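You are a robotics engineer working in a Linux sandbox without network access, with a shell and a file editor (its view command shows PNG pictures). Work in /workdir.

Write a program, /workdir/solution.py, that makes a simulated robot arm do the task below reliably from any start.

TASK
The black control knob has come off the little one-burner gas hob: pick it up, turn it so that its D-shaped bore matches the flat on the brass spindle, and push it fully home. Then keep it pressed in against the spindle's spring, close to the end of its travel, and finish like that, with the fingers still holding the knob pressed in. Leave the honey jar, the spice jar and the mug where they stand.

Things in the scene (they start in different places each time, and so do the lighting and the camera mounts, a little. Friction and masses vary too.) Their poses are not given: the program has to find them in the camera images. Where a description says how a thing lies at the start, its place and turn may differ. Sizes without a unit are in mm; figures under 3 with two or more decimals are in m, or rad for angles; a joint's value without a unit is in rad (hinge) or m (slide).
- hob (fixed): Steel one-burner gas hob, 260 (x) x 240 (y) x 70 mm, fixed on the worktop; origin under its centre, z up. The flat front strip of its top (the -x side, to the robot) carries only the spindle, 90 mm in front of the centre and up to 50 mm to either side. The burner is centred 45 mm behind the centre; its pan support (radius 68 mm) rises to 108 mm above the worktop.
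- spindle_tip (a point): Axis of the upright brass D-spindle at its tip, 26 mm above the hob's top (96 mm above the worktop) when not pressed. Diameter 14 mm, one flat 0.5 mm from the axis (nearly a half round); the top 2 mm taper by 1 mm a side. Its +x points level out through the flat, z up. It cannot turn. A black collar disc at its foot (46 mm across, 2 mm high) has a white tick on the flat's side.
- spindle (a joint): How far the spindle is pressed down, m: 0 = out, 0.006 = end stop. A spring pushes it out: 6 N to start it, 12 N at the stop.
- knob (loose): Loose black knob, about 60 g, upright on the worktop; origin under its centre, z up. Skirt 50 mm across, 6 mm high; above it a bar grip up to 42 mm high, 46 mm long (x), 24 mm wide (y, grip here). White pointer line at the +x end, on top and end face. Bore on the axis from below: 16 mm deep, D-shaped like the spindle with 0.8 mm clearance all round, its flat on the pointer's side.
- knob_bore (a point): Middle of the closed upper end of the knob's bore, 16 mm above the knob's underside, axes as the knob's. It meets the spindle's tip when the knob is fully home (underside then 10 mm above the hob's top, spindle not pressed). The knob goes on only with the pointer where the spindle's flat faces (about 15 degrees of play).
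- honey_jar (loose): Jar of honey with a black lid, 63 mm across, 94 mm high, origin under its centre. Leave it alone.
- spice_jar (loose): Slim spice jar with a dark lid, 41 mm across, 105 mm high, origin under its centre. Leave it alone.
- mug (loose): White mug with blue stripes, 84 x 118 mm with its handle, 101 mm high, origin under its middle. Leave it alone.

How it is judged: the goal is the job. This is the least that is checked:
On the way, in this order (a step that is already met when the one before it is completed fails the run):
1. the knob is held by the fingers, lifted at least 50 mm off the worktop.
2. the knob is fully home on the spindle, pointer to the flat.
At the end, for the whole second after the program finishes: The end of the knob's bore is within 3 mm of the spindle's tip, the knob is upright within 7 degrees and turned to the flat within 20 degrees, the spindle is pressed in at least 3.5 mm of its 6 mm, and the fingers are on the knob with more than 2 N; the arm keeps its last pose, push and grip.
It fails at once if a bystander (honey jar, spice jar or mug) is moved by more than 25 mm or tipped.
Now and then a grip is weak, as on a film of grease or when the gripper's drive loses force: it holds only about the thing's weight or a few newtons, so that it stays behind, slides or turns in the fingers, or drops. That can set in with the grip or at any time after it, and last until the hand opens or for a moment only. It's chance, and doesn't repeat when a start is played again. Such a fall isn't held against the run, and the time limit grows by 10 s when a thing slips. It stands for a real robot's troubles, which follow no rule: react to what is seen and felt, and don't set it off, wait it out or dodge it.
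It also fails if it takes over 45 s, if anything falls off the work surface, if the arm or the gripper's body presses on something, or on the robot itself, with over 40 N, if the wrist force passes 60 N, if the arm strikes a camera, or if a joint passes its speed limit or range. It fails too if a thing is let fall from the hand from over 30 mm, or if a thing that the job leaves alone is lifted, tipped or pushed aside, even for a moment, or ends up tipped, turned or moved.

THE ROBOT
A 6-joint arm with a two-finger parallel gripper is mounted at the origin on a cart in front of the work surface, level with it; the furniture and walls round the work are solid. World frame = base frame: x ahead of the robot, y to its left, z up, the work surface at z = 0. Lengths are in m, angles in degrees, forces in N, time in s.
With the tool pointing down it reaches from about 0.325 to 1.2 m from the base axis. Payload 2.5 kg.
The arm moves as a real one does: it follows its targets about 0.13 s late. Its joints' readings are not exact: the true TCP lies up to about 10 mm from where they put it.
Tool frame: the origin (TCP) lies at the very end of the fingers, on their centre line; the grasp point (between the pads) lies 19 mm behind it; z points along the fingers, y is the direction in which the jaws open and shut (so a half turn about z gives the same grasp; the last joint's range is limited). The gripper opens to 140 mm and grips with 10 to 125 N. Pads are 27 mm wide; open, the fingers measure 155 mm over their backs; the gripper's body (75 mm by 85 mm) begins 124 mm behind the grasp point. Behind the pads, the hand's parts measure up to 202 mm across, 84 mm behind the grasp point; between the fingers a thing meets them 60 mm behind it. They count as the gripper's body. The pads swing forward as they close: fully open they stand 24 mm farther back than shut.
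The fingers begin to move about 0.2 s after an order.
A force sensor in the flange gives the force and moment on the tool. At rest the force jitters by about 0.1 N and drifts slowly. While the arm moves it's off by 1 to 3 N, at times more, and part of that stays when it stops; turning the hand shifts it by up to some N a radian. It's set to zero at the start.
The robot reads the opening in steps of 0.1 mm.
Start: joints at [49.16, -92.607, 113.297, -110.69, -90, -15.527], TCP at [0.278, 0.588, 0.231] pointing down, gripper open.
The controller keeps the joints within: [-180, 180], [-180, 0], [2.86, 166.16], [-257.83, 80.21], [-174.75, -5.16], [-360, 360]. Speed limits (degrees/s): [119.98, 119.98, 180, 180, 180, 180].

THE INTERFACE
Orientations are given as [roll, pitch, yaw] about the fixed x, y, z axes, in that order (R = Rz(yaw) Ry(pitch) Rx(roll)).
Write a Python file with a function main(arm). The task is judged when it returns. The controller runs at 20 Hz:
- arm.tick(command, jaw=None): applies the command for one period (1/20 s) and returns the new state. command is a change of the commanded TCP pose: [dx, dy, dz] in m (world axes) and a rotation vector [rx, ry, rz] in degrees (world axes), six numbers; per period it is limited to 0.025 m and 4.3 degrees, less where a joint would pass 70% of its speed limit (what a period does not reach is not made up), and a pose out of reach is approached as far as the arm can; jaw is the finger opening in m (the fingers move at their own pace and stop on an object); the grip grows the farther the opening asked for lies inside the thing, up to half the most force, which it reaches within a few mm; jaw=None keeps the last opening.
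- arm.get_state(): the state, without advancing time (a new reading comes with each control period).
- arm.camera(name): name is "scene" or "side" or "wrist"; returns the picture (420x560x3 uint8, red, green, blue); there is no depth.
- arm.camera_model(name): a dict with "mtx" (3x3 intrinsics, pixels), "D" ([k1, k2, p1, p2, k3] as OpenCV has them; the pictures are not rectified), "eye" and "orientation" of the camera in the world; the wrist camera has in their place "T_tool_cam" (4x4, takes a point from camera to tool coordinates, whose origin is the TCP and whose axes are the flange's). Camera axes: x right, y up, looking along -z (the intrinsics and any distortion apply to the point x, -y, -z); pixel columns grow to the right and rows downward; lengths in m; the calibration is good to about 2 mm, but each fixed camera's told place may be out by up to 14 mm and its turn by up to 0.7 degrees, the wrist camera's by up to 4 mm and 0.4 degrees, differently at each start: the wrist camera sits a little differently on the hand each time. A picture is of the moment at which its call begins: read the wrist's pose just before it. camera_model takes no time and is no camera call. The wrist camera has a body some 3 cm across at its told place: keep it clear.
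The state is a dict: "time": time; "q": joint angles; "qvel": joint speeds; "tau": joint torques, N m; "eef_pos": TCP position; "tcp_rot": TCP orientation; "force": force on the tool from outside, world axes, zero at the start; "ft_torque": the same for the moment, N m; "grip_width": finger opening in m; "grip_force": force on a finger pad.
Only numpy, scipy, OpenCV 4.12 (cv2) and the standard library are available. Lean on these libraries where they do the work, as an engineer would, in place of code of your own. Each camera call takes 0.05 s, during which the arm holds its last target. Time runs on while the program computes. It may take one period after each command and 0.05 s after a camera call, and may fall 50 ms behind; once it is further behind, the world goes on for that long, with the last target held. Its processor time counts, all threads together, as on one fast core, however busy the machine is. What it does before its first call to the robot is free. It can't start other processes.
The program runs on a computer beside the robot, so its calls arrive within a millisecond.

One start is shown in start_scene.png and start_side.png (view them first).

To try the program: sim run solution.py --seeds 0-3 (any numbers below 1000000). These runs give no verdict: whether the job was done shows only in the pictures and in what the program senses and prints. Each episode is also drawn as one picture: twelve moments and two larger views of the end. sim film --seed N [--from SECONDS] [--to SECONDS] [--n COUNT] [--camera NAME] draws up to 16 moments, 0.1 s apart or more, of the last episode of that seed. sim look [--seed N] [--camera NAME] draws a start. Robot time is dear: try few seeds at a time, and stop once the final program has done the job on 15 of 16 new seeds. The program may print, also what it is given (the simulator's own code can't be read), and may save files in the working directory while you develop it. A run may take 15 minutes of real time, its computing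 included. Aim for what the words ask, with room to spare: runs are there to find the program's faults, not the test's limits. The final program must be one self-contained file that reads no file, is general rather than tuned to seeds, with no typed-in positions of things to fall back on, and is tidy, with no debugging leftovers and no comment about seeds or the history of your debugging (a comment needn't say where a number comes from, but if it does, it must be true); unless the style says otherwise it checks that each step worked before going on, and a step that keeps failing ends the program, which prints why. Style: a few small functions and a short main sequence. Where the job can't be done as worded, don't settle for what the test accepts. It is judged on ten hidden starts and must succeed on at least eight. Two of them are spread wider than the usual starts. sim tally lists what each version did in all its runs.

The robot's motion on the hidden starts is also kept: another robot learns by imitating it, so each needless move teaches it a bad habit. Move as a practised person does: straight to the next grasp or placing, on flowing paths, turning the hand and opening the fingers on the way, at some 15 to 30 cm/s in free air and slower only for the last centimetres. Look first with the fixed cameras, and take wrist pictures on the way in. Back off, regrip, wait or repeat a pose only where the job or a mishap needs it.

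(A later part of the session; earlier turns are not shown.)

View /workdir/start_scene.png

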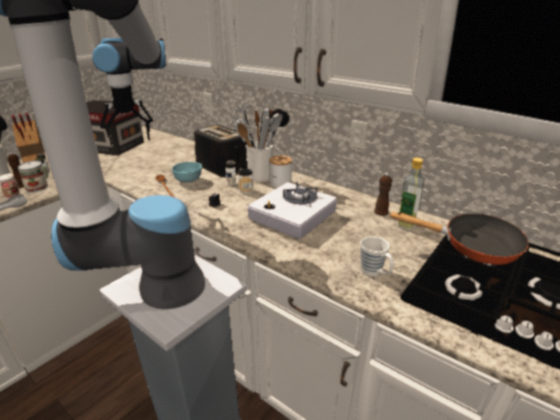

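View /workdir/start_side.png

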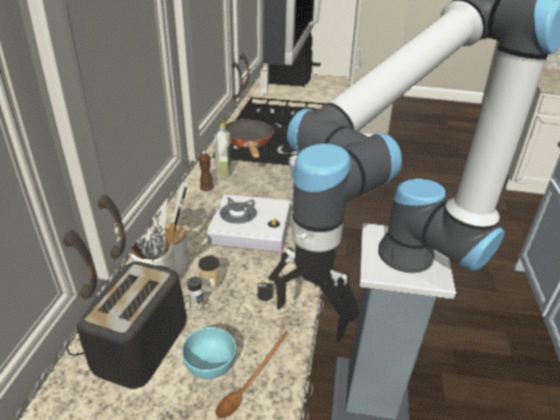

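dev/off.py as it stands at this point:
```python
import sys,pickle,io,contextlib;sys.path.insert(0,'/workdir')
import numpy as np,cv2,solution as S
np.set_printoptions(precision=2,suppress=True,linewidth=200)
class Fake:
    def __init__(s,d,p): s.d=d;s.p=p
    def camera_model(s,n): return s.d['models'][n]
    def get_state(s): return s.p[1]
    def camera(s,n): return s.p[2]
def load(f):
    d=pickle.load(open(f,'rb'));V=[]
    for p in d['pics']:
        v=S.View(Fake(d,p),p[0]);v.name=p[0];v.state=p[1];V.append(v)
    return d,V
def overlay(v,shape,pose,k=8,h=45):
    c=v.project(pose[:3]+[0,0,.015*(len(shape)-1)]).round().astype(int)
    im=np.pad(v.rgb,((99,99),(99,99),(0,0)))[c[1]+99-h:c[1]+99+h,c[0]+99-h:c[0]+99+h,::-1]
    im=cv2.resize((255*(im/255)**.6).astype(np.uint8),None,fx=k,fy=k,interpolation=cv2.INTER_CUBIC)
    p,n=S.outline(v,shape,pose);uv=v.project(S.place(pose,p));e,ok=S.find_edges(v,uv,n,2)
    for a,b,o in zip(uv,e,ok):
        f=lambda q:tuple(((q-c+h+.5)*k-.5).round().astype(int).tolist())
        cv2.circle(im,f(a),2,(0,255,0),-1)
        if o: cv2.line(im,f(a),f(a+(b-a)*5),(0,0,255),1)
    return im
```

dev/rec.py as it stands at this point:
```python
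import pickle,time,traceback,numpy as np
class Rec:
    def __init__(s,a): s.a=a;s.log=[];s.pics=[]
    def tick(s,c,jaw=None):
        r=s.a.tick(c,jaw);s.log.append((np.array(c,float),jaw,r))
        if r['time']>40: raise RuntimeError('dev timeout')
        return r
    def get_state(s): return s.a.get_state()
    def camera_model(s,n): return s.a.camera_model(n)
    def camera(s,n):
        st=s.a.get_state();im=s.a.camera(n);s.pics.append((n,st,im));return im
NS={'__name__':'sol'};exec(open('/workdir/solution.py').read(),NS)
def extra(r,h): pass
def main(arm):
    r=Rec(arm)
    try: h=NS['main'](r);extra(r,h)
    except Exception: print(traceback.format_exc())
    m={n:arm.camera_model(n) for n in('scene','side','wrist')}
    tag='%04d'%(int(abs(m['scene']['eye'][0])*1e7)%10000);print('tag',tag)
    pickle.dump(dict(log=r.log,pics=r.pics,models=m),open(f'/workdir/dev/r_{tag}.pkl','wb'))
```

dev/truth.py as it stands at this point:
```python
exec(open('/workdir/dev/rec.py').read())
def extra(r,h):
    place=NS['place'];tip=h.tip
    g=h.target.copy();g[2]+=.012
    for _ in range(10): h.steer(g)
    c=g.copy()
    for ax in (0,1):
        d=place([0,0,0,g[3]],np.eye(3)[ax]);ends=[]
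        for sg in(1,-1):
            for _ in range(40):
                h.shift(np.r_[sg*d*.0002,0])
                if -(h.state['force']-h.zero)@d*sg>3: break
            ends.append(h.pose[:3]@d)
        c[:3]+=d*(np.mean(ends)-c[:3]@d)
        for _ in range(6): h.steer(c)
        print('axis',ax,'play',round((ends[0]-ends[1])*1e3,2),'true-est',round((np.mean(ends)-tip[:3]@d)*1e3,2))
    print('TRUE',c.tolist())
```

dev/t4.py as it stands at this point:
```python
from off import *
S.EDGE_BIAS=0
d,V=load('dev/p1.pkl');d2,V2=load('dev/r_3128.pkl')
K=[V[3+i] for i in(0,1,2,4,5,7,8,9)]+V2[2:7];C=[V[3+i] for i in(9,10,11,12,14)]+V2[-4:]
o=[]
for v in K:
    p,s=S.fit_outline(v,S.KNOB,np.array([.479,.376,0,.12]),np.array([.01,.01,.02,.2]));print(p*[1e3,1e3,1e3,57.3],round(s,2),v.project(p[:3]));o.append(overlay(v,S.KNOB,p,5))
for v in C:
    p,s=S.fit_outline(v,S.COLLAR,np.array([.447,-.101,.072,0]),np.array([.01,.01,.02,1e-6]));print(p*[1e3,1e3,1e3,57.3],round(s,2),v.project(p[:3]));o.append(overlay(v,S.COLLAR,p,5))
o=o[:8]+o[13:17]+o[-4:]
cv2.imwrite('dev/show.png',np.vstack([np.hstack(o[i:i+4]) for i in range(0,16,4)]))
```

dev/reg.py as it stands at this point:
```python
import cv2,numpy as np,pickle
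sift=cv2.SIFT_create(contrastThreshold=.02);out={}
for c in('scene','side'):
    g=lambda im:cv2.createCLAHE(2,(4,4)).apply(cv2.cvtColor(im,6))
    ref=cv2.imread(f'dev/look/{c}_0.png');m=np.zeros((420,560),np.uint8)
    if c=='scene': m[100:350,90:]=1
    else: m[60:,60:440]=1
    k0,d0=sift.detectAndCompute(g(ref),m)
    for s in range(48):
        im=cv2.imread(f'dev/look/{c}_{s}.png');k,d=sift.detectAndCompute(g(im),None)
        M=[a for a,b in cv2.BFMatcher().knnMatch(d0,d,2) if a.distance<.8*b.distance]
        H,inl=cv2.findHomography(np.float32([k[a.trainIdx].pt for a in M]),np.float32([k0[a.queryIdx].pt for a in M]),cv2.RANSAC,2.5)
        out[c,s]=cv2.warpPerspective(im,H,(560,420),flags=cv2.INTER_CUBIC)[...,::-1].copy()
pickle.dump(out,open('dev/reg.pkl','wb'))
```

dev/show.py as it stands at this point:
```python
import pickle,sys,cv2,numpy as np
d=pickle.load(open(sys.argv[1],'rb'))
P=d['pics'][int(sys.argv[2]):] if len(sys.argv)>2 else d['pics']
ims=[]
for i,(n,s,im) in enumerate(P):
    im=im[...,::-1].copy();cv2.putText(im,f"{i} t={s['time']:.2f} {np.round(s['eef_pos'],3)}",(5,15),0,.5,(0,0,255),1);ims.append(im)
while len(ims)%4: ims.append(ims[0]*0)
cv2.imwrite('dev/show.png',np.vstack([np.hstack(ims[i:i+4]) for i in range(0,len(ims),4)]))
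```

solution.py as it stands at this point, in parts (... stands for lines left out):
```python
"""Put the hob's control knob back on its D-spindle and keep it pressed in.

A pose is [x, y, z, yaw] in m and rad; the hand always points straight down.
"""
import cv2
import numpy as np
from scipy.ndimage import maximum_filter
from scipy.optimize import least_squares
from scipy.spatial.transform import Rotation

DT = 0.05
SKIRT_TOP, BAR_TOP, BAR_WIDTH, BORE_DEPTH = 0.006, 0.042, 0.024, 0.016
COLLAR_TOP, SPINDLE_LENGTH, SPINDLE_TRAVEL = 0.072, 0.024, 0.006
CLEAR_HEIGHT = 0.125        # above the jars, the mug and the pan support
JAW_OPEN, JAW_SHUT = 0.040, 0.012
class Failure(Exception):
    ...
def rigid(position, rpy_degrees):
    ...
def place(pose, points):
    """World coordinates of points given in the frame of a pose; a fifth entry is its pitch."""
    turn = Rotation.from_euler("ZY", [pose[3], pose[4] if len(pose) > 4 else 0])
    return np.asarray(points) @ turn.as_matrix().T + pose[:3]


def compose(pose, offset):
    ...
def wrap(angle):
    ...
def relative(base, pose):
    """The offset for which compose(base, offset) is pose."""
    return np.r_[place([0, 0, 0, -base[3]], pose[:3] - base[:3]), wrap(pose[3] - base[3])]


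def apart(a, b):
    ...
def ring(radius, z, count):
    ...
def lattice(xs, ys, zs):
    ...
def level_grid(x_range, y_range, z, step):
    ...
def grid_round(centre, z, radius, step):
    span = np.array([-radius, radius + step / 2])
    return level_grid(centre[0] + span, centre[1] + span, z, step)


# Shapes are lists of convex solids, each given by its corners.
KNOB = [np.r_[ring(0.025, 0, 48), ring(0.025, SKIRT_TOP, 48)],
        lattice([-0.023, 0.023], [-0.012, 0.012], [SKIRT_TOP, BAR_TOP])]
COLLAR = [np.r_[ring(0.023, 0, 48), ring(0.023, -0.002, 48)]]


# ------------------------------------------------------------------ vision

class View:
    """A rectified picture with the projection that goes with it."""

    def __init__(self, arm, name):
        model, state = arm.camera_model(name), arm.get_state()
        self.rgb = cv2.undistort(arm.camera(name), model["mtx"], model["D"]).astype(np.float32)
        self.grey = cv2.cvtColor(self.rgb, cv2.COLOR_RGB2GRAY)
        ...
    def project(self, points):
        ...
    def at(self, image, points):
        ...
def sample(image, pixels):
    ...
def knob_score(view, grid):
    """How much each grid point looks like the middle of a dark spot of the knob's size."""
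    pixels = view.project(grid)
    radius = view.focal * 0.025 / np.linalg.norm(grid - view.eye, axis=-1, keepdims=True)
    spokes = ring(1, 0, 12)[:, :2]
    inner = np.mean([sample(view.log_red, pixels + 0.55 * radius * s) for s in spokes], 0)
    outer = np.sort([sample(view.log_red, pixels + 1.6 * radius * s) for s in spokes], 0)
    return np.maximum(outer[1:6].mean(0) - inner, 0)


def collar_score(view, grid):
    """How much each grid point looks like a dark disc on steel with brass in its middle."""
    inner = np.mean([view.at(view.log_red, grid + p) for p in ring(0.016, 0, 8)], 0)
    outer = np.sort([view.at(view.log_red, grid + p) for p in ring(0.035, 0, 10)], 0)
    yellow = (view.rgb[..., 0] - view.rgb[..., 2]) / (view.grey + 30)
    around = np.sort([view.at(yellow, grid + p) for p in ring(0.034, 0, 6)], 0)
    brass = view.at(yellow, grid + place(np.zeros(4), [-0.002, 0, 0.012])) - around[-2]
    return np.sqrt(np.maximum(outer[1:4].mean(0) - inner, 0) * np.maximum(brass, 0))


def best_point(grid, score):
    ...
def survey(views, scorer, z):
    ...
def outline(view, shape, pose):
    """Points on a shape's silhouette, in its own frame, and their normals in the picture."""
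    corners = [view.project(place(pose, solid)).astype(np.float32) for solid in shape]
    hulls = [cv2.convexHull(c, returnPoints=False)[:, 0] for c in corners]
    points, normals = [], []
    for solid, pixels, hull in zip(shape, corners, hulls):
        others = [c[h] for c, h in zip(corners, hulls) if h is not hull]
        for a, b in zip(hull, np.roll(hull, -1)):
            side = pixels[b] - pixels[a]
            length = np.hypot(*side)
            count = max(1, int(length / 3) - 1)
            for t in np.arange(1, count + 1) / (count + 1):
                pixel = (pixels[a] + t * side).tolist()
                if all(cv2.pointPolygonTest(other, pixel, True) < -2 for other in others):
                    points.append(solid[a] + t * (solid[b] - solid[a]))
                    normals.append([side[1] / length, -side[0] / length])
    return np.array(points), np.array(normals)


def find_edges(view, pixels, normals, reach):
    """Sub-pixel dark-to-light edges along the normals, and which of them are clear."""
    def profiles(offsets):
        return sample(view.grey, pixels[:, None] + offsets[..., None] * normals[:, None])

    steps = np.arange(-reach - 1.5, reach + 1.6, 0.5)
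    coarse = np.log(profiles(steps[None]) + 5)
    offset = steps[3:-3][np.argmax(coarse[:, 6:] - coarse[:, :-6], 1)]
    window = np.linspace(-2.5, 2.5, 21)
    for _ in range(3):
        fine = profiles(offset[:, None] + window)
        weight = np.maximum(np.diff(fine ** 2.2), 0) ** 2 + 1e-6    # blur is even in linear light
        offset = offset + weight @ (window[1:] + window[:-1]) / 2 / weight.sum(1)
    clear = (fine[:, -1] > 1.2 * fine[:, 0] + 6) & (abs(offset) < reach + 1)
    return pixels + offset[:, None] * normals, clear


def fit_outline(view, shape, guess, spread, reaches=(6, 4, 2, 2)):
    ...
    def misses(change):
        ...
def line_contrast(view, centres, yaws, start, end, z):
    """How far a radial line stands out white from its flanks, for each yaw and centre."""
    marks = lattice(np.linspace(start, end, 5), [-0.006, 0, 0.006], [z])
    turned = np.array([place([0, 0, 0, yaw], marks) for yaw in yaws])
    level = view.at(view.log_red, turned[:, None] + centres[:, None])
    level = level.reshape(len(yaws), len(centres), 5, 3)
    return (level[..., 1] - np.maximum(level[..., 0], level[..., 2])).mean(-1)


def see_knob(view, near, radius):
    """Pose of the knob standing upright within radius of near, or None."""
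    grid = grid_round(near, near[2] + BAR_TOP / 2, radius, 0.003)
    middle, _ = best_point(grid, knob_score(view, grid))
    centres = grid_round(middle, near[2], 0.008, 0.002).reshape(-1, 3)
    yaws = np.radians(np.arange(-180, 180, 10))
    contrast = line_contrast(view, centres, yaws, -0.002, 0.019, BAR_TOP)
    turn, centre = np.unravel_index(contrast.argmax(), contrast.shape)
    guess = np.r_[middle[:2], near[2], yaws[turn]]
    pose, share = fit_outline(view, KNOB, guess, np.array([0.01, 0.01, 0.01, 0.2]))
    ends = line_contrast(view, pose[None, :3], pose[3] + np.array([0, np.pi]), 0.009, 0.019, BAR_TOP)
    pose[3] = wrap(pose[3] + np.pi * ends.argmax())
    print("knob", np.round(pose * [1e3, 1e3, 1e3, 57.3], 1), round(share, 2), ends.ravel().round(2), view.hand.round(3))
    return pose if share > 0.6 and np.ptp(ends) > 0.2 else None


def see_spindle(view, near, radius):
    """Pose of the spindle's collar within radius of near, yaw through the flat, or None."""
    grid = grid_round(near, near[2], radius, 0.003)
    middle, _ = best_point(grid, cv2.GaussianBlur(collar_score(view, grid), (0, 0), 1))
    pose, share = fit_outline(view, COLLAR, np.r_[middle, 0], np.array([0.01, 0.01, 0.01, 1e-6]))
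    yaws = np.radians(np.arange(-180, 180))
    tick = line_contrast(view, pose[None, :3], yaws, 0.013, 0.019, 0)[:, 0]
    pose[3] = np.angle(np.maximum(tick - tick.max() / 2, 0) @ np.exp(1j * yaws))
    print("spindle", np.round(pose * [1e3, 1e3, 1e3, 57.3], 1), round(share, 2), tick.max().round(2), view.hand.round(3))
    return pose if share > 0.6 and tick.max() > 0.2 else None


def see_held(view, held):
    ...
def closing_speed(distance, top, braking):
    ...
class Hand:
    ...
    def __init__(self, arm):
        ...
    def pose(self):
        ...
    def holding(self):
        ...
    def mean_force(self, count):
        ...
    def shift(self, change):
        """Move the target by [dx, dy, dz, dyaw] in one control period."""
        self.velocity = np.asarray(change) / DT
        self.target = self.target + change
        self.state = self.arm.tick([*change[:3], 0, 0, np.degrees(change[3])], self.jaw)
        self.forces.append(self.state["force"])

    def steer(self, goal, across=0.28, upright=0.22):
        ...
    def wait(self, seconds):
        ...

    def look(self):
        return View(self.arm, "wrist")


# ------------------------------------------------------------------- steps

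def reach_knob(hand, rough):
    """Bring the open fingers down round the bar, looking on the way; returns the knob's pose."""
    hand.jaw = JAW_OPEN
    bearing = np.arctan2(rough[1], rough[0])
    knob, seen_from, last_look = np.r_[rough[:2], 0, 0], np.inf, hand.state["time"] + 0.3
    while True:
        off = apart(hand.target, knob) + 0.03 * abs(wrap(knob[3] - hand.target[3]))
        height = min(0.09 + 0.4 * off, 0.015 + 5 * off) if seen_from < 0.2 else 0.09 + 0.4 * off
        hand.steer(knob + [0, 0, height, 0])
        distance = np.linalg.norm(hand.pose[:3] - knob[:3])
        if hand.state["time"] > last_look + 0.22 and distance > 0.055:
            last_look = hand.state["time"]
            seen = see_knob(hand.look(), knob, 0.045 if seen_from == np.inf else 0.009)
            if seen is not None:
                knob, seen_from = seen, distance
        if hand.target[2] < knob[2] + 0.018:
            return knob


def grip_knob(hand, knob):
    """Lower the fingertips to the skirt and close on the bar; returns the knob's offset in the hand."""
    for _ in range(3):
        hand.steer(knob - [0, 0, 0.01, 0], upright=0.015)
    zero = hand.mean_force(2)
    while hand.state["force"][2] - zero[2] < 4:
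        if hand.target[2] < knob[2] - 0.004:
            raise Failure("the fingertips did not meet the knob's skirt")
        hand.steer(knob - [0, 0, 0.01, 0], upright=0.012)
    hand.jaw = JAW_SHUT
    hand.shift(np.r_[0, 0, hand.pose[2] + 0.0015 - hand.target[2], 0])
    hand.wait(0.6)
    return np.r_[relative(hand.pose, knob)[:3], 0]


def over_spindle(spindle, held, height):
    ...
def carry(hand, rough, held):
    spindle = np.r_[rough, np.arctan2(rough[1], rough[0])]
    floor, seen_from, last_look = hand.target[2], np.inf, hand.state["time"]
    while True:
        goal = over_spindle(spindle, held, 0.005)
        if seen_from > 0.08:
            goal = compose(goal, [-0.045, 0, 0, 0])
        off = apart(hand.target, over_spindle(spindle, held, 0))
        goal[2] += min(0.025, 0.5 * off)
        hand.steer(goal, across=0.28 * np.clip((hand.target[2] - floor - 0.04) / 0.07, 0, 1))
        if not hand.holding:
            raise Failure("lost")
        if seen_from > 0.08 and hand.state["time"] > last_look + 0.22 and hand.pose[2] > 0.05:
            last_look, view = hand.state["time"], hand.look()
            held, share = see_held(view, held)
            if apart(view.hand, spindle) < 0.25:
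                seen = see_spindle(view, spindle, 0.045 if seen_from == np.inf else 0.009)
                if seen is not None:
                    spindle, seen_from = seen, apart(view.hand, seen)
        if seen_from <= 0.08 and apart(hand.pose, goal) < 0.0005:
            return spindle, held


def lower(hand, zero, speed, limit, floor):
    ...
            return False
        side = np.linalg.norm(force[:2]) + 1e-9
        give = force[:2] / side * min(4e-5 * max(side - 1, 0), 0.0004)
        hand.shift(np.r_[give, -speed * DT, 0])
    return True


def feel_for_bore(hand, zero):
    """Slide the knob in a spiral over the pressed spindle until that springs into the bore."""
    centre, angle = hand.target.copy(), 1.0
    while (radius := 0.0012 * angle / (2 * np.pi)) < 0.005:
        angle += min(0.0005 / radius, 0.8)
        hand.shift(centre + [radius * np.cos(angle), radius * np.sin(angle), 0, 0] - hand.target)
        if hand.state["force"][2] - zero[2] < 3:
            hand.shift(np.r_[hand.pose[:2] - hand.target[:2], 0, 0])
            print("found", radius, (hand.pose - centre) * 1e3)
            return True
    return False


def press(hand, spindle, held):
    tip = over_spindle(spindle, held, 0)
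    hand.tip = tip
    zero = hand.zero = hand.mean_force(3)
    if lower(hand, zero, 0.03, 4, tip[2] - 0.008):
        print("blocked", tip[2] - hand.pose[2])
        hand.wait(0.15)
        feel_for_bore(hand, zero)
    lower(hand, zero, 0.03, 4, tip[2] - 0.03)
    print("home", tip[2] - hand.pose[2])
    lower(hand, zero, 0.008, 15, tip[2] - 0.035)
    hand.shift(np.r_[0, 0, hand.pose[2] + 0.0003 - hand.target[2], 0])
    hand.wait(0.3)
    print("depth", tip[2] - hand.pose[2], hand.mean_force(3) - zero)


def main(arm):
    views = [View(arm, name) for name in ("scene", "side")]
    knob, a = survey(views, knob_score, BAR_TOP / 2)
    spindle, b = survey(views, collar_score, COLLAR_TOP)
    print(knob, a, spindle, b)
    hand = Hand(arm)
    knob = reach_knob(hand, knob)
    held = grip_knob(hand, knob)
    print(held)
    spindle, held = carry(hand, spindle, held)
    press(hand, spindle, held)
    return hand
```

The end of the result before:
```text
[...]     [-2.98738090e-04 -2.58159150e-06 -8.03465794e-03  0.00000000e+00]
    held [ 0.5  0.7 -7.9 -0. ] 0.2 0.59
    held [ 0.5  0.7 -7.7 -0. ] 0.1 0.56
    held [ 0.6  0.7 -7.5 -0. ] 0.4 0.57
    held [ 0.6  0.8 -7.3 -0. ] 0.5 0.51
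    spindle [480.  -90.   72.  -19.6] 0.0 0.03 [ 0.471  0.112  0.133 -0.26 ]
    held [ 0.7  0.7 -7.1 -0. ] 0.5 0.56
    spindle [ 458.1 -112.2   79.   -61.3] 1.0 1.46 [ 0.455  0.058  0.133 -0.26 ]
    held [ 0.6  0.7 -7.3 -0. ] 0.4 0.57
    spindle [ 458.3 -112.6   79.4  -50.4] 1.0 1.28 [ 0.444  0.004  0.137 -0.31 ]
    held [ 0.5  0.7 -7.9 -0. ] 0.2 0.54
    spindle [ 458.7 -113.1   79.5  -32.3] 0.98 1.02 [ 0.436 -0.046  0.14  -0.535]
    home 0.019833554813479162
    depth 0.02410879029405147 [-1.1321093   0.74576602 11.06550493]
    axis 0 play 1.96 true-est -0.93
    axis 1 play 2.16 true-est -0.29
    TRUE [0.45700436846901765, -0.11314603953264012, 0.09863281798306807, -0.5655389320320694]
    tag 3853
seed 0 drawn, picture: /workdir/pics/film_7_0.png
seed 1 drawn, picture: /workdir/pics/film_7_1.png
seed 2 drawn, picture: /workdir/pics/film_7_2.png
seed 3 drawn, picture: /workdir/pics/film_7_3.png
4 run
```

```bash
cd /workdir; cat > solution.py <<'E'
"""Put the hob's control knob back on its D-spindle and keep it pressed in.

The fixed cameras give rough places. On the way in, the outlines of the knob and
of the spindle's collar are fitted in wrist pictures. The held knob and the collar
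are measured by the same camera, so its mounting error cancels. The last
millimetres are done by feel.

A pose is [x, y, z, yaw] in m and rad; the hand always points straight down.
"""
import cv2
import numpy as np
from scipy.ndimage import maximum_filter
from scipy.optimize import least_squares
from scipy.spatial.transform import Rotation

DT = 0.05
SKIRT_TOP, BAR_TOP, BAR_WIDTH, BORE_DEPTH = 0.006, 0.042, 0.024, 0.016
HOB_TOP, COLLAR_TOP = 0.070, 0.072
SPINDLE_LENGTH, SPINDLE_TRAVEL = 0.024, 0.006       # the length is counted from the collar
CLEAR_HEIGHT = 0.130                                # above the jars, mug and pan support
MIN_REACH = 0.330
JAW_OPEN, JAW_SHUT, FIRM_GRIP = 0.040, 0.012, 25.0
AIM_TRIM = np.array([-0.0011, 0, -0.002, 0])        # mean error of the aim, measured by touch
UP = np.array([0.0, 0.0, 1.0, 0.0])


class Mishap(Exception):
    """A step did not work."""


# ---------------------------------------------------------------- geometry

def rigid(position, rpy_degrees):
    frame = np.eye(4)
    frame[:3, :3] = Rotation.from_euler("xyz", rpy_degrees, degrees=True).as_matrix()
    frame[:3, 3] = position
    return frame


def place(pose, points):
    """World coordinates of points given in the frame of a pose; a fifth entry is its pitch."""
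    turn = Rotation.from_euler("ZY", [pose[3], pose[4] if len(pose) > 4 else 0])
    return np.asarray(points) @ turn.as_matrix().T + pose[:3]


def compose(pose, offset):
    return np.r_[place(pose, offset[:3]), pose[3] + offset[3]]


def relative(base, pose):
    """The offset for which compose(base, offset) is pose."""
    return np.r_[place([0, 0, 0, -base[3]], pose[:3] - base[:3]), wrap(pose[3] - base[3])]


def wrap(angle):
    return (angle + np.pi) % (2 * np.pi) - np.pi


def apart(a, b):
    return np.hypot(a[0] - b[0], a[1] - b[1])


def ring(radius, z, count):
    angle = np.arange(count) * 2 * np.pi / count
    return np.c_[radius * np.cos(angle), radius * np.sin(angle), np.full(count, z)]


def lattice(xs, ys, zs):
    return np.stack(np.meshgrid(xs, ys, zs, indexing="ij"), -1).reshape(-1, 3)


def level_grid(x_range, y_range, z, step):
    x, y = np.meshgrid(np.arange(*x_range, step), np.arange(*y_range, step), indexing="ij")
    return np.stack([x, y, np.full_like(x, z)], -1)


def grid_round(centre, z, radius, step):
    span = np.array([-radius, radius + step / 2])
    return level_grid(centre[0] + span, centre[1] + span, z, step)


# A shape is a list of convex solids, each given by its corners.
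KNOB = [np.r_[ring(0.025, 0, 48), ring(0.025, SKIRT_TOP, 48)],
        lattice([-0.023, 0.023], [-BAR_WIDTH / 2, BAR_WIDTH / 2], [SKIRT_TOP, BAR_TOP])]
COLLAR = [np.r_[ring(0.023, 0, 48), ring(0.023, HOB_TOP - COLLAR_TOP, 48)]]


# ------------------------------------------------------------------ vision

class View:
    """A rectified picture with the projection that goes with it."""

    def __init__(self, arm, name):
        model, state = arm.camera_model(name), arm.get_state()
        self.rgb = cv2.undistort(arm.camera(name), model["mtx"], model["D"]).astype(np.float32)
        self.grey = cv2.cvtColor(self.rgb, cv2.COLOR_RGB2GRAY)
        self.log_red = np.log(self.rgb[..., 0] + 10)
        self.log_blue = np.log(self.rgb[..., 2] + 10)
        self.hand = tool_pose(state)
        if name == "wrist":
            camera = rigid(state["eef_pos"], state["tcp_rot"]) @ model["T_tool_cam"]
        else:
            camera = rigid(model["eye"], model["orientation"])
        self.eye, self.focal = camera[:3, 3], model["mtx"][0, 0]
        self.matrix = model["mtx"] @ np.diag([1, -1, -1]) @ np.linalg.inv(camera)[:3]

    def project(self, points):
        pixels = points @ self.matrix[:, :3].T + self.matrix[:, 3]
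        return pixels[..., :2] / pixels[..., 2:]

    def at(self, image, points):
        return sample(image, self.project(points))


def tool_pose(state):
    return np.r_[state["eef_pos"], np.radians(state["tcp_rot"][2])]


def sample(image, pixels):
    rows = pixels.reshape(-1, pixels.shape[-2], 2).astype(np.float32)
    values = cv2.remap(image, rows, None, cv2.INTER_LINEAR, borderMode=cv2.BORDER_REPLICATE)
    return values.reshape(pixels.shape[:-1])


def knob_score(view, grid):
    """How much each grid point looks like the middle of a dark spot of the knob's size."""
    pixels = view.project(grid)
    radius = view.focal * 0.025 / np.linalg.norm(grid - view.eye, axis=-1, keepdims=True)
    spokes = ring(1, 0, 12)[:, :2]
    inner = np.mean([sample(view.log_red, pixels + 0.55 * radius * s) for s in spokes], 0)
    outer = np.sort([sample(view.log_red, pixels + 1.6 * radius * s) for s in spokes], 0)
    return np.maximum(outer[1:6].mean(0) - inner, 0)


def collar_score(view, grid):
    """How much each grid point looks like a dark disc on steel with brass in its middle."""
    inner = np.mean([view.at(view.log_red, grid + p) for p in ring(0.016, 0, 8)], 0)
    outer = np.sort([view.at(view.log_red, grid + p) for p in ring(0.035, 0, 10)], 0)
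    yellow = (view.rgb[..., 0] - view.rgb[..., 2]) / (view.grey + 30)
    around = np.sort([view.at(yellow, grid + p) for p in ring(0.034, 0, 6)], 0)
    brass = view.at(yellow, grid + [0, 0, SPINDLE_LENGTH / 2]) - around[-2]
    return np.sqrt(np.maximum(outer[1:4].mean(0) - inner, 0) * np.maximum(brass, 0))


def peaks(grid, score, count=1):
    """The grid points at the highest local maxima of score, best first."""
    tops = (score == maximum_filter(score, 7))
    return grid[tops][np.argsort(-score[tops])[:count]]


def survey(views, scorer, z):
    """Rough place of a thing within reach, from fixed views that may disagree or be blocked."""
    grid = level_grid((0.3, 0.7), (-0.6, 0.65), z, 0.006)
    score = np.prod([maximum_filter(scorer(view, grid), 7) + 0.25 for view in views], 0)
    return peaks(grid, cv2.GaussianBlur(score, (0, 0), 2))[0]


def outline(view, shape, pose):
    """Points on a shape's silhouette, in its own frame, and their normals in the picture."""
    corners = [view.project(place(pose, solid)).astype(np.float32) for solid in shape]
    hulls = [cv2.convexHull(c, returnPoints=False)[:, 0] for c in corners]
    points, normals = [], []
    for solid, pixels, hull in zip(shape, corners, hulls):
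        others = [c[h] for c, h in zip(corners, hulls) if h is not hull]
        for a, b in zip(hull, np.roll(hull, -1)):
            side = pixels[b] - pixels[a]
            length = np.hypot(*side)
            count = max(1, int(length / 3) - 1)
            for t in np.arange(1, count + 1) / (count + 1):
                pixel = (pixels[a] + t * side).tolist()
                if all(cv2.pointPolygonTest(other, pixel, True) < -2 for other in others):
                    points.append(solid[a] + t * (solid[b] - solid[a]))
                    normals.append([side[1] / length, -side[0] / length])
    return np.array(points), np.array(normals)


def find_edges(view, pixels, normals, reach):
    """Sub-pixel dark-to-light edges along the normals, and which of them are clear."""
    def profiles(offsets):
        return sample(view.grey, pixels[:, None] + offsets[..., None] * normals[:, None])

    steps = np.arange(-reach - 1.5, reach + 1.6, 0.5)
    coarse = np.log(profiles(steps[None]) + 5)
    offset = steps[3:-3][np.argmax(coarse[:, 6:] - coarse[:, :-6], 1)]
    window = np.linspace(-2.5, 2.5, 21)
    for _ in range(3):
        fine = profiles(offset[:, None] + window)
        weight = np.maximum(np.diff(fine ** 2.2), 0) ** 2 + 1e-6    # slope in linear light
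        offset = offset + weight @ (window[1:] + window[:-1]) / 2 / weight.sum(1)
    clear = (fine[:, -1] > 1.2 * fine[:, 0] + 6) & (abs(offset) < reach + 1)
    return pixels + offset[:, None] * normals, clear


def fit_outline(view, shape, guess, spread, reaches=(6, 4, 2, 2)):
    """Pose of a dark shape within about spread of guess, and the share of its outline that fits."""
    def misses(change):
        return ((edges - view.project(place(guess + change * spread, points))) * normals).sum(1)

    change = np.zeros(len(guess))
    for reach in reaches:
        pose = guess + change * spread
        points, normals = outline(view, shape, pose)
        edges, clear = find_edges(view, view.project(place(pose, points)), normals, reach)
        for tolerance in (reach / 2, reach / 4):
            weight = 2 * clear / np.hypot(1, misses(change) / tolerance)
            change = least_squares(lambda c: np.r_[weight * misses(c), c], change,
                                   method="lm", xtol=1e-3, ftol=1e-3).x
    return guess + change * spread, np.mean(clear & (abs(misses(change)) < 0.6))


def line_contrast(view, centres, yaws, start, end, z):
    """How far a radial line stands out white from its flanks, for each yaw and centre."""
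    marks = lattice(np.linspace(start, end, 5), [-0.006, 0, 0.006], [z])
    turns = Rotation.from_euler("z", yaws[:, None]).as_matrix()
    level = view.at(view.log_blue, (marks @ turns.transpose(0, 2, 1))[:, None] + centres[:, None])
    level = level.reshape(len(yaws), len(centres), 5, 3)
    return (level[..., 1] - np.maximum(level[..., 0], level[..., 2])).mean(-1)


def see_knob(view, near, radius):
    """Pose of the knob standing upright within radius of near, or None."""
    grid = grid_round(near, near[2] + BAR_TOP / 2, radius, 0.003)
    middle = peaks(grid, knob_score(view, grid))[0]
    centres = grid_round(middle, near[2], 0.008, 0.002).reshape(-1, 3)
    yaws = np.radians(np.arange(-180, 180, 10))
    contrast = line_contrast(view, centres, yaws, -0.002, 0.019, BAR_TOP).max(1)
    guess = np.r_[middle[:2], near[2], yaws[contrast.argmax()]]
    pose, share = fit_outline(view, KNOB, guess, [0.01, 0.01, 0.01, 0.2])
    ends = line_contrast(view, pose[None, :3], pose[3] + np.array([0, np.pi]), 0.009, 0.019, BAR_TOP)
    pose[3] = wrap(pose[3] + np.pi * ends.argmax())
    return pose if share > 0.65 and ends.max() > 0.25 and abs(pose[2] - near[2]) < 0.018 else None


def see_spindle(view, near, radius):
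    """Pose of the spindle's collar within radius of near, yaw through the flat, or None."""
    grid = grid_round(near, near[2], radius, 0.003)
    middle = peaks(grid, cv2.GaussianBlur(collar_score(view, grid), (0, 0), 1))[0]
    pose, share = fit_outline(view, COLLAR, np.r_[middle, 0], [0.01, 0.01, 0.01, 0])
    yaws = np.radians(np.arange(-180, 180))
    tick = line_contrast(view, pose[None, :3], yaws, 0.013, 0.019, 0)[:, 0]
    pose[3] = np.angle(np.maximum(tick - 0.7 * tick.max(), 0) @ np.exp(1j * yaws))
    return pose if share > 0.7 and tick.max() > 0.25 else None


def see_held(view, held):
    """The knob's offset in the hand. It may have slid down, but it must hang upright."""
    for slide in (0, 0.008, 0.016):
        guess = np.r_[compose(view.hand, held - slide * UP), 0]
        pose, share = fit_outline(view, KNOB, guess, [0.005, 0.005, 0.002, 0, 0.03], (4, 2, 2))
        if share > 0.4 and abs(pose[4]) < np.radians(3):
            return relative(view.hand, pose)
    raise Mishap("the knob has shifted in the fingers")


def see_seated(view, spindle):
    """Whether the picture shows the knob all the way down on the spindle."""
    home = spindle + (SPINDLE_LENGTH - BORE_DEPTH - SPINDLE_TRAVEL / 2) * UP
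    pose, share = fit_outline(view, KNOB, home, [0.002, 0.002, 0.002, 0], (3, 2, 2))
    return share > 0.4 and pose[2] < home[2] + 0.006


# ------------------------------------------------------------------ motion

class Hand:
    """Keeps the commanded pose and steers it with limited speed and acceleration."""

    def __init__(self, arm):
        self.arm, self.state = arm, arm.get_state()
        self.target, self.velocity = self.pose, np.zeros(4)
        self.jaw, self.last_look = None, self.time
        self.forces, self.zero = [self.state["force"]], np.zeros(3)

    @property
    def pose(self):
        return tool_pose(self.state)

    @property
    def time(self):
        return self.state["time"]

    @property
    def force(self):
        return self.state["force"] - self.zero

    @property
    def holding(self):
        return JAW_SHUT + 0.006 < self.state["grip_width"] < JAW_OPEN - 0.006

    @property
    def firm(self):
        return (abs(self.state["grip_width"] - BAR_WIDTH) < 0.004
                and self.state["grip_force"] > FIRM_GRIP)

    def tare(self):
        self.zero = np.mean(self.forces[-3:], 0)

    def look(self):
        self.last_look = self.time
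        return View(self.arm, "wrist")

    def look_due(self):
        return self.time > self.last_look + 0.27

    def periods(self, seconds):
        """Repeats a loop's body for at most this long."""
        end = self.time + seconds
        while self.time < end - DT / 2:
            yield

    def shift(self, change):
        """Move the target by [dx, dy, dz, dyaw] in one control period."""
        self.velocity = change / DT
        self.target = self.target + change
        self.state = self.arm.tick([*change[:3], 0, 0, np.degrees(change[3])], self.jaw)
        self.forces.append(self.state["force"])

    def wait(self, seconds):
        for _ in self.periods(seconds):
            self.shift(np.zeros(4))

    def halt(self, lift=0.0):
        """Stop a descent at the height the lagging arm has reached, or lift above that."""
        self.shift((self.pose[2] + lift - self.target[2]) * UP)
        self.velocity = np.zeros(4)

    def steer(self, goal, across=0.27, upright=0.2):
        """One period of a smooth move to goal."""
        error = np.r_[goal[:3] - self.target[:3], wrap(goal[3] - self.target[3])]
        change = np.zeros(4)
        for axes, top, braking in (([0, 1], across, 0.6), ([2], upright, 0.7), ([3], 1.3, 4.0)):
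            distance = np.linalg.norm(error[axes]) + 1e-9
            speed = min(top, np.sqrt(2 * braking * distance), distance / (2 * DT))
            gain = error[axes] / distance * speed - self.velocity[axes]
            gain *= min(1, 1.6 * braking * DT / (np.linalg.norm(gain) + 1e-9))
            change[axes] = (self.velocity[axes] + gain) * DT
        spot = self.target[:2] + change[:2]
        change[:2] += spot * max(MIN_REACH / np.linalg.norm(spot) - 1, 0)
        self.shift(change)

    def fly(self, goal, cruise):
        """One period of an arch to goal: up to the cruise height, across, and down from above."""
        off = apart(self.target, goal) + 0.03 * abs(wrap(goal[3] - self.target[3]))
        height = min(max(cruise, goal[2]), goal[2] + 4 * off)
        pace = np.clip((self.target[2] - height + 0.07) / 0.06, 0, 1)
        self.steer(np.r_[goal[:2], height, goal[3]], across=0.27 * pace)

    def go(self, goal, cruise=0.0):
        for _ in self.periods(4):
            if np.linalg.norm(self.target[:3] - goal[:3]) < 0.003:
                return
            self.fly(goal, cruise)

    def give_way(self):
        """The small sideways step that eases the side force."""
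        side = np.linalg.norm(self.force[:2]) + 1e-9
        return np.r_[self.force[:2] / side * np.clip(4e-5 * (side - 1), 0, 0.0004), 0, 0]

    def lower(self, speed, push, floor):
        """Go down, giving way sideways, until the push is felt; False if floor comes first."""
        while self.force[2] < push:
            if self.target[2] < floor:
                return False
            self.shift(self.give_way() - speed * DT * UP)
        return True

    def facing(self, point):
        """The nearest yaw at which the fingers do not hide point from the wrist camera."""
        heading = np.arctan2(point[1] - self.target[1], point[0] - self.target[0])
        return heading + np.clip(wrap(self.target[3] - heading), -1.35, 1.35)


# ------------------------------------------------------------------- steps

def reach_knob(hand, knob):
    """Bring the open fingers down round the bar, looking on the way; returns the knob's pose."""
    hand.jaw, seen_from = JAW_OPEN, np.inf
    for _ in hand.periods(5):
        distance = np.linalg.norm(hand.pose[:3] - knob[:3])
        if hand.look_due() and 0.06 < distance < 0.33:
            seen = see_knob(hand.look(), knob, 0.045 if seen_from == np.inf else 0.009)
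            if seen is not None:
                knob, seen_from = seen, distance
        goal = knob + (SKIRT_TOP + 0.007 if seen_from < 0.16 else 0.11) * UP
        hand.fly(goal, max(knob[2] + 0.06, CLEAR_HEIGHT - 0.02) + 0.3 * apart(hand.target, knob))
        if hand.target[2] < knob[2] + SKIRT_TOP + 0.008:
            return knob
    raise Mishap("the wrist camera does not see the knob")


def close_fingers(hand):
    """Close on the bar, once more if the grip is not firm."""
    for _ in range(2):
        hand.jaw = JAW_SHUT
        for _ in hand.periods(0.7):
            hand.wait(DT)
            if hand.firm:
                return hand.wait(DT)
        hand.jaw = JAW_OPEN
        hand.wait(0.45)
    raise Mishap("no firm grip on the knob's bar")


def grip_knob(hand, knob):
    """Grip with the fingertips just over the skirt; returns the knob's offset in the hand."""
    for _ in range(3):
        hand.steer(knob, upright=0.012)
    hand.tare()
    if not hand.lower(0.012, 4, knob[2] - 0.004):
        raise Mishap("the fingertips did not meet the knob's skirt")
    hand.halt(lift=0.0013)      # the pads swing forward as they close
    close_fingers(hand)
    return np.r_[relative(hand.pose, knob)[:3], 0]


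def at_tip(spindle, held):
    """The hand's pose that puts the mouth of the bore on the spindle's tip."""
    return compose(spindle, SPINDLE_LENGTH * UP - held + AIM_TRIM)


def carry(hand, spindle, held):
    """Carry the knob to just over the spindle, pointer to the flat; returns the collar's pose.

    The path comes in from behind the camera's side until the collar has been seen close up.
    """
    seen_from, checked = np.inf, False
    for _ in hand.periods(7):
        if not hand.holding:
            raise Mishap("the knob has slipped out of the fingers")
        distance = apart(hand.pose, spindle)
        lifted = hand.pose[2] + held[2] > HOB_TOP
        if lifted and seen_from > 0.08 and hand.look_due() and (distance < 0.22 or not checked):
            view = hand.look()
            held, checked = see_held(view, held), True
            seen = see_spindle(view, spindle, 0.045) if distance < 0.22 else None
            if seen is not None:
                spindle, seen_from = seen, distance + 0.15 * abs(wrap(seen[3] - view.hand[3]))
        goal = at_tip(spindle, held) + 0.006 * UP
        if seen_from > 0.08:
            goal = compose(goal, [-0.042, 0, CLEAR_HEIGHT - held[2] - goal[2], 0])
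        elif apart(hand.target, goal) < 0.0002 and hand.target[2] < goal[2] + 0.004:
            return spindle
        hand.fly(goal, CLEAR_HEIGHT - held[2])
    raise Mishap("the wrist camera does not see the spindle")


def feel_for_bore(hand):
    """With the knob resting on the pressed spindle, spiral until that springs into the bore."""
    for _ in range(3):
        hand.shift(hand.give_way())
    centre, angle = hand.target, 1.0
    while (radius := 0.0012 * angle / (2 * np.pi)) < 0.005:
        if hand.force[2] < 3 or np.linalg.norm(hand.force[:2]) > 10:
            hand.shift(np.r_[hand.pose[:2] - hand.target[:2], 0, 0])
            return True
        angle += min(0.0005 / radius, 0.8)
        hand.shift(centre + [radius * np.cos(angle), radius * np.sin(angle), 0, 0] - hand.target)
    return False


def seat_knob(hand, spindle, held):
    """Lower the knob until the end of its bore meets the spindle's tip."""
    tip = at_tip(spindle, held)
    hand.tare()
    for _ in range(4):
        if not hand.lower(0.03, 4, tip[2] - BORE_DEPTH - 0.008):
            break
        if hand.pose[2] < tip[2] - 0.7 * BORE_DEPTH or see_seated(hand.look(), spindle):
            return
        if not feel_for_bore(hand):
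            break
    hand.go(tip + 0.03 * UP)
    raise Mishap("the knob does not go on the spindle")


def press_knob(hand, spindle, held):
    """Push the spindle to its stop and stay just short of it, with a firm grip."""
    stop = at_tip(spindle, held)[2] - BORE_DEPTH - SPINDLE_TRAVEL
    for _ in range(3):
        if not hand.lower(0.006, 13.5, stop - 0.006):
            break
        hand.halt()
        hand.wait(0.3)
        if not hand.firm:
            hand.halt(lift=0.001)
            hand.jaw = JAW_OPEN
            hand.wait(0.45)
            close_fingers(hand)
        elif hand.force[2] > 9:
            return
    hand.go(hand.target + 0.05 * UP)
    raise Mishap("the knob does not stay pressed in")


def set_down(hand, spot):
    """Stand a badly held knob on the spot from which the hand took it."""
    hand.go(spot + 0.035 * UP, CLEAR_HEIGHT + 0.04)
    for _ in range(5):
        hand.steer(spot, upright=0.018)
    if hand.holding:
        hand.tare()
        hand.lower(0.018, 4, spot[2] - 0.003)
        hand.halt()


def find_knob(hand):
    """Open the hand and look for the knob, first below it, on the worktop or on the hob."""
    lost_at = hand.pose
    hand.jaw = JAW_OPEN
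    if hand.holding:
        hand.wait(0.35)
    for back, height in ((0, max(lost_at[2], 0.09)), (0.08, 0.2)):
        vantage = compose(np.r_[lost_at[:2], max(height, lost_at[2]), lost_at[3]], [-back, 0, 0, 0])
        hand.go(vantage, vantage[2])
        view = hand.look()
        for level in (0, HOB_TOP):
            grid = grid_round(lost_at, level + BAR_TOP / 2, 0.2, 0.006)
            for spot in peaks(grid, knob_score(view, grid), 3):
                knob = see_knob(view, np.r_[spot[:2], level + 0.005], 0.006)
                if knob is not None:
                    return knob
    return rough_knob(hand, fixed_views(hand.arm))


def fixed_views(arm):
    return [View(arm, name) for name in ("scene", "side")]


def rough_knob(hand, views):
    spot = survey(views, knob_score, BAR_TOP / 2)
    return np.r_[spot[:2], 0, hand.facing(spot)]


def main(arm):
    views = fixed_views(arm)
    hand = Hand(arm)
    knob, spindle = rough_knob(hand, views), np.r_[survey(views, collar_score, COLLAR_TOP), 0]
    for tries_left in range(3, -1, -1):
        try:
            knob = reach_knob(hand, knob)
            held = grip_knob(hand, knob)
            gripped_at = hand.target
            if apart(knob, spindle) > 0.004 or not see_seated(hand.look(), spindle):
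                spindle = carry(hand, np.r_[spindle[:3], hand.facing(spindle)], held)
                seat_knob(hand, spindle, held)
            press_knob(hand, spindle, held)
            print(f"Done: the knob is home and pressed in with {hand.force[2]:.1f} N.")
            return
        except Mishap as mishap:
            print(f"{hand.time:.1f} s: {mishap}; {'trying again' if tries_left else 'giving up'}.")
            if hand.jaw == JAW_SHUT and hand.holding:
                set_down(hand, gripped_at)
            if tries_left:
                knob = find_knob(hand)
E
cat > dev/rec.py <<'E'
import pickle,time,traceback,numpy as np
class Rec:
    def __init__(s,a): s.a=a;s.log=[];s.pics=[];s.hook=None
    def tick(s,c,jaw=None):
        if s.hook: c,jaw=s.hook(s,c,jaw)
        r=s.a.tick(c,jaw);s.log.append((np.array(c,float),jaw,r))
        if r['time']>43: raise RuntimeError('dev timeout')
        return r
    def get_state(s): return s.a.get_state()
    def camera_model(s,n): return s.a.camera_model(n)
    def camera(s,n):
        st=s.a.get_state();im=s.a.camera(n);s.pics.append((n,st,im));return im
NS={'__name__':'sol'};exec(open('/workdir/solution.py').read(),NS)
G={};VERB=['see_knob','see_spindle','see_held','see_seated','feel_for_bore']
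def fmt(x):
    if isinstance(x,np.ndarray) and x.shape==(4,): return ' '.join('%.1f'%v for v in x*[1e3,1e3,1e3,57.3])
    return str(x)
OUT=[]
def spy(n):
    f=NS[n]
    def g(*a):
        G[n+'_args']=a
        r=f(*a);G[n]=r
        OUT.append((n,G['r'].get_state()['time'],r));return r
    NS[n]=g
for n in VERB+['reach_knob','grip_knob','carry','seat_knob','press_knob','find_knob','set_down','rough_knob']: spy(n)
def extra(r): pass
def setup(r): pass
BRIEF=True
def main(arm):
    r=G['r']=Rec(arm);setup(r)
    try:
        NS['main'](r)
        if 'press_knob' in G:
            h,sp,held=G['press_knob_args'];print('depth %.1f mm'%((NS['at_tip'](sp,held)[2]-h.pose[2])*1e3),'F',h.force.round(1),'grip %.0f'%h.state['grip_force'],'t %.1f'%h.time)
        extra(r)
    except Exception: print(traceback.format_exc())
    for i,(n,t,x) in enumerate(OUT):
        if not BRIEF or not n.startswith('see_') or n=='see_seated': print('%.2f'%t,n,fmt(x))
    print('looks',''.join({'see_knob':'k','see_spindle':'s','see_held':'h'}[n] if x is not None else '-' for n,t,x in OUT if n in VERB[:3]))
    m={n:arm.camera_model(n) for n in('scene','side','wrist')}
    tag='%04d'%(int(abs(m['scene']['eye'][0])*1e7)%10000);print('tag',tag)
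    pickle.dump(dict(log=r.log,pics=r.pics,models=m,out=OUT),open(f'/workdir/dev/r_{tag}.pkl','wb'))
E
cat > dev/truth.py <<'E'
exec(open('/workdir/dev/rec.py').read())
def extra(r):
    h,sp,held=G['press_knob_args']
    print('seated?',NS['see_seated'](h.look(),sp))
    hl=[x for n,t,x in OUT if n=='see_held'][-1]
    place=NS['place'];tip=NS['at_tip'](sp,hl)
    g=h.target.copy();g[2]+=.012
    for _ in range(8): h.steer(g)
    c=g.copy()
    for ax in (0,1):
        d=place([0,0,0,g[3]],np.eye(3)[ax]);ends=[]
        for sg in(1,-1):
            for _ in range(40):
                h.shift(np.r_[sg*d*.00025,0])
                if -h.force@d*sg>3: break
            ends.append(h.pose[:3]@d)
        c[:3]+=d*(np.mean(ends)-c[:3]@d)
        for _ in range(5): h.steer(c)
        print('axis',ax,'play',round((ends[0]-ends[1])*1e3,2),'true-est',round((np.mean(ends)-tip[:3]@d)*1e3,2))
E
cat > dev/t6.py <<'E'
from off import *
import time
d=pickle.load(open('dev/p1.pkl','rb'));R=pickle.load(open('dev/reg.pkl','rb'));ims=[]
for s in range(48):
    V=[S.View(Fake(d,(c,d['pics'][0][1],R[c,s])),c) for c in('scene','side')]
    im=V[0].rgb[...,::-1].astype(np.uint8).copy()
    for f,z in((S.knob_score,.021),(S.collar_score,.072)):
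        p=S.survey(V,f,z);cv2.circle(im,tuple(V[0].project(p).astype(int).tolist()),10,(0,0,255))
        for v in V:
            q=S.survey([v],f,z)
            if S.apart(p,q)>.05: print(s,f.__name__,'single view differs',V.index(v),q)
    ims.append(im[140:280,160:400])
cv2.imwrite('dev/show.png',np.vstack([np.hstack(ims[i:i+8]) for i in range(0,48,8)]))
for t in '3128 6808 5414 3853'.split():
    d,V=load(f'dev/r_{t}.pkl')
    for v in V[-5:]: 
        p=S.see_spindle(v,S.survey(V[:2],S.collar_score,.072),.045);print(t,None if p is None else p*[1e3,1e3,1e3,57.3])
E
python3 dev/t6.py
```

View /workdir/dev/show.png

```text
10 knob_score single view differs 1 [0.65 0.19 0.02]
11 knob_score single view differs 1 [0.38 0.31 0.02]
14 knob_score single view differs 1 [0.64 0.2  0.02]
20 collar_score single view differs 1 [0.37 0.65 0.07]
25 knob_score single view differs 1 [0.59 0.21 0.02]
26 knob_score single view differs 1 [0.67 0.18 0.02]
26 collar_score single view differs 1 [0.38 0.65 0.07]
29 knob_score single view differs 1 [0.62 0.2  0.02]
30 knob_score single view differs 1 [0.65 0.17 0.02]
36 knob_score single view differs 1 [0.64 0.21 0.02]
38 knob_score single view differs 1 [0.64 0.15 0.02]
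38 collar_score single view differs 1 [ 0.5  -0.59  0.07]
39 knob_score single view differs 1 [0.62 0.16 0.02]
43 collar_score single view differs 1 [0.4  0.19 0.07]
46 knob_score single view differs 1 [0.65 0.15 0.02]
46 collar_score single view differs 1 [0.61 0.32 0.07]
3128 None
3128 [448.01 -99.13  77.03 -26.34]
3128 [448.02 -99.18  77.36 -26.11]
3128 [448.51 -98.38  78.52 -25.56]
3128 [448.83 -98.15  78.41 -25.15]
6808 None
6808 [474.05 -13.97  78.19 -20.29]
6808 [474.34 -13.97  78.98 -19.91]
6808 [475.42 -13.97  79.29 -19.24]
6808 [476.18 -14.3   78.55 -18.33]
5414 None
5414 [ 486.96 -115.45   77.61  -44.38]
5414 [ 487.02 -115.4    77.44  -44.41]
5414 [ 487.61 -114.16   77.68  -44.  ]
5414 [ 487.97 -113.04   76.98  -43.75]
3853 None
3853 [ 457.71 -112.31   77.66  -34.32]
3853 [ 458.14 -112.2    79.01  -33.58]
3853 [ 458.32 -112.64   79.34  -33.3 ]
3853 [ 458.74 -113.07   79.42  -32.29]
```

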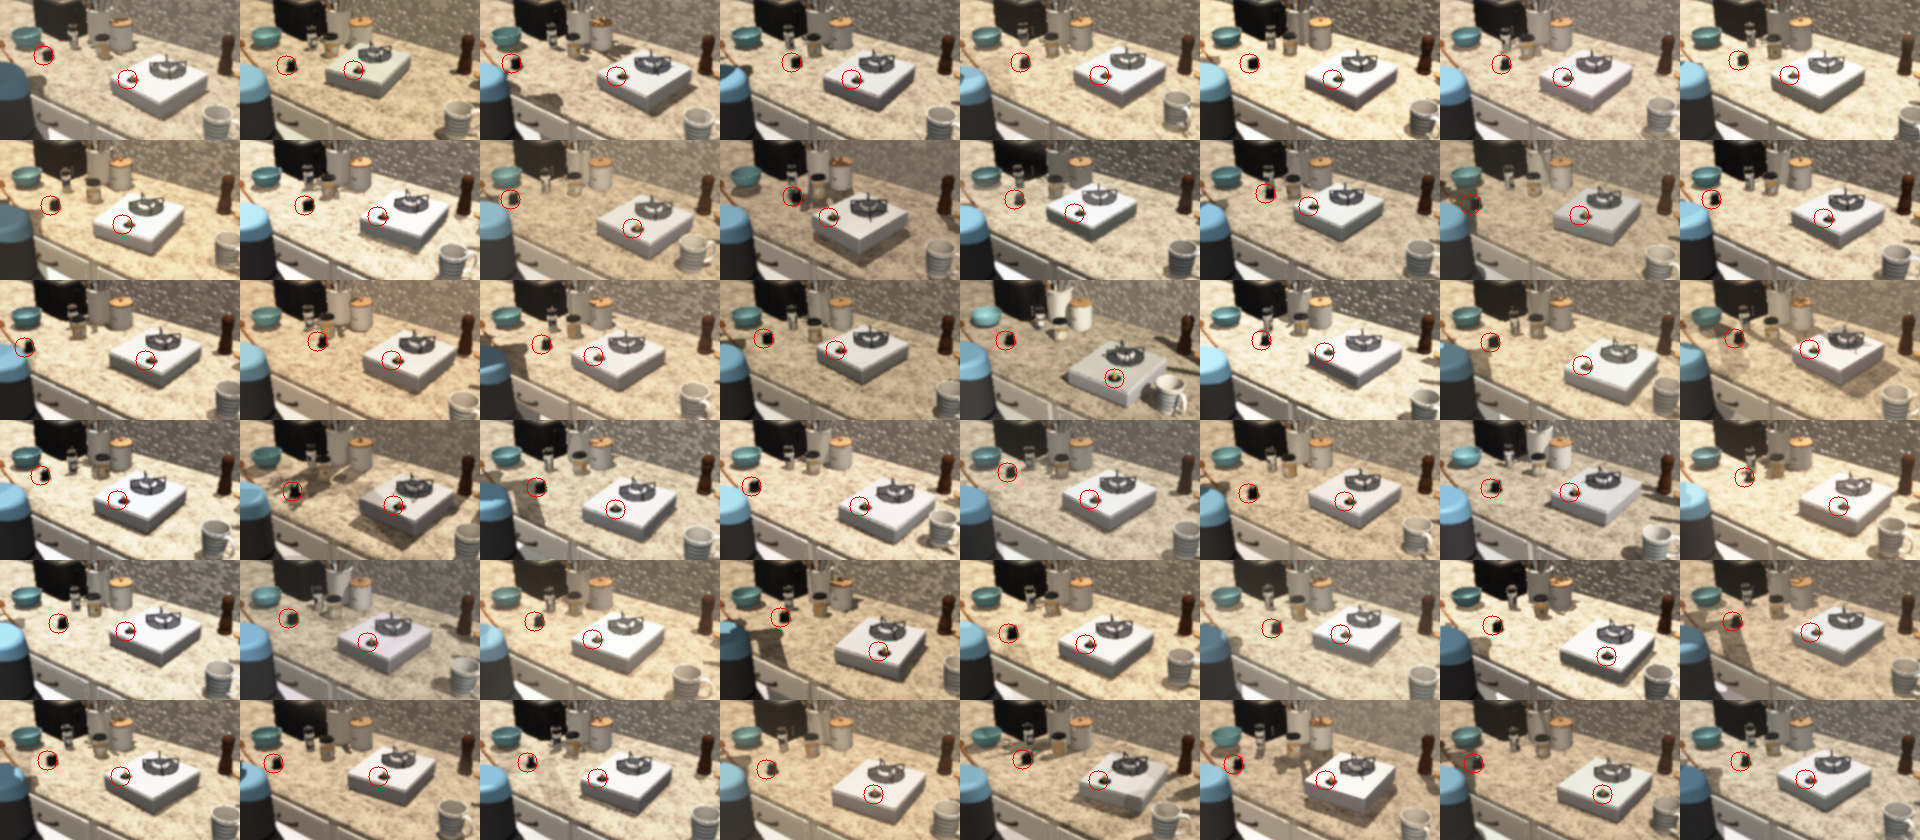

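```bash
cd /workdir; sed -i 's/distance + 0.15 \* abs/distance + 0.3 * abs/' solution.py; sim run dev/truth.py --seeds 10,11,13,14,16,20 2>&1 | grep -v drawn
```

```text
seed 10: ran (13.1 s)
  peaks (forces smoothed over 0.04 s; joint_speed as a share of its limit): {'wrist_N': 19.34, 'joint_speed': 0.41}
  printed:
    Done: the knob is home and pressed in with 11.1 N.
    depth 23.1 mm F [ 0.2 -0.1 11.1] grip 62 t 8.7
    seated? True
    axis 0 play 1.99 true-est -0.12
    axis 1 play 2.22 true-est -0.09
    0.10 rough_knob 426.0 420.0 0.0 28.8
    2.10 reach_knob 418.9 404.2 1.0 26.0
    2.95 grip_knob -0.3 -0.0 -11.3 0.0
    6.60 carry 447.6 -199.0 76.8 -20.2
    7.60 seat_knob None
    8.65 press_knob None
    8.70 see_seated True
    looks ---kkhhshshshs
    tag 5840
seed 11: ran (12.9 s)
  peaks (forces smoothed over 0.04 s; joint_speed as a share of its limit): {'wrist_N': 22.14, 'joint_speed': 0.41}
  printed:
    Done: the knob is home and pressed in with 10.8 N.
    depth 24.1 mm F [ 0.9 -0.2 10.8] grip 62 t 8.2
    seated? True
    axis 0 play 1.78 true-est -0.36
    axis 1 play 2.23 true-est 1.69
    0.10 rough_knob 534.0 264.0 0.0 25.7
    2.80 reach_knob 541.9 265.8 -0.1 14.7
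    3.60 grip_knob -0.3 0.0 -12.4 0.0
    6.30 carry 421.6 -32.2 76.5 -42.1
    7.30 seat_knob None
    8.20 press_knob None
    8.25 see_seated True
    looks ---kkkhh-h-hshs
    tag 4678
seed 13: stopped at 2.03 s: the arm or the gripper's body pressed on something with over 40 N (arm wrist2 on wall_b3_c7) (2.03 s)
  peaks (forces smoothed over 0.04 s; joint_speed as a share of its limit): {'wrist_N': 4.01, 'joint_speed': 0.27}
seed 14: ran (13.15 s)
  peaks (forces smoothed over 0.04 s; joint_speed as a share of its limit): {'wrist_N': 18.76, 'joint_speed': 0.37}
  printed:
    Done: the knob is home and pressed in with 10.4 N.
    depth 22.1 mm F [ 0.7 -0.5 10.4] grip 62 t 8.4
    seated? True
    axis 0 play 2.09 true-est 0.03
    axis 1 play 2.34 true-est 0.15
    0.10 rough_knob 402.0 378.0 0.0 18.0
    2.15 reach_knob 398.7 358.1 3.6 23.5
    3.25 grip_knob -0.3 0.0 -8.5 0.0
    6.40 carry 497.0 -120.5 78.7 -11.1
    7.40 seat_knob None
    8.45 press_knob None
    8.50 see_seated True
    looks ---kkhhshshshs
    tag 0104
seed 16: ran (13.55 s)
  peaks (forces smoothed over 0.04 s; joint_speed as a share of its limit): {'wrist_N': 20.13, 'joint_speed': 0.4}
  printed:
    Done: the knob is home and pressed in with 10.9 N.
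    depth 19.7 mm F [ 0.   0.4 10.9] grip 69 t 8.7
    seated? True
    axis 0 play 2.01 true-est 0.93
    axis 1 play 2.22 true-est 0.61
    0.10 rough_knob 366.0 360.0 0.0 8.5
    2.20 reach_knob 365.3 365.4 6.6 39.4
    3.55 grip_knob -0.3 0.1 -5.4 0.0
    6.70 carry 482.3 -154.5 81.6 -16.6
    7.70 seat_knob None
    8.70 press_knob None
    8.75 see_seated True
    looks ---kkhhshshs
    tag 3678
seed 20: ran (13.55 s)
  peaks (forces smoothed over 0.04 s; joint_speed as a share of its limit): {'wrist_N': 19.44, 'joint_speed': 0.4}
  printed:
    Done: the knob is home and pressed in with 9.8 N.
    depth 22.3 mm F [-0.6  0.4  9.8] grip 62 t 9.0
    seated? True
    axis 0 play 1.99 true-est 0.42
    axis 1 play 2.19 true-est -0.02
    0.10 rough_knob 468.0 336.0 0.0 24.4
    2.25 reach_knob 459.7 340.6 5.5 29.9
    3.50 grip_knob -0.3 0.1 -6.7 0.0
    7.05 carry 395.7 -225.5 80.4 -10.3
    8.05 seat_knob None
    9.00 press_knob None
    9.05 see_seated True
    looks -kkkkhhshshshs
    tag 9060
6 run
```

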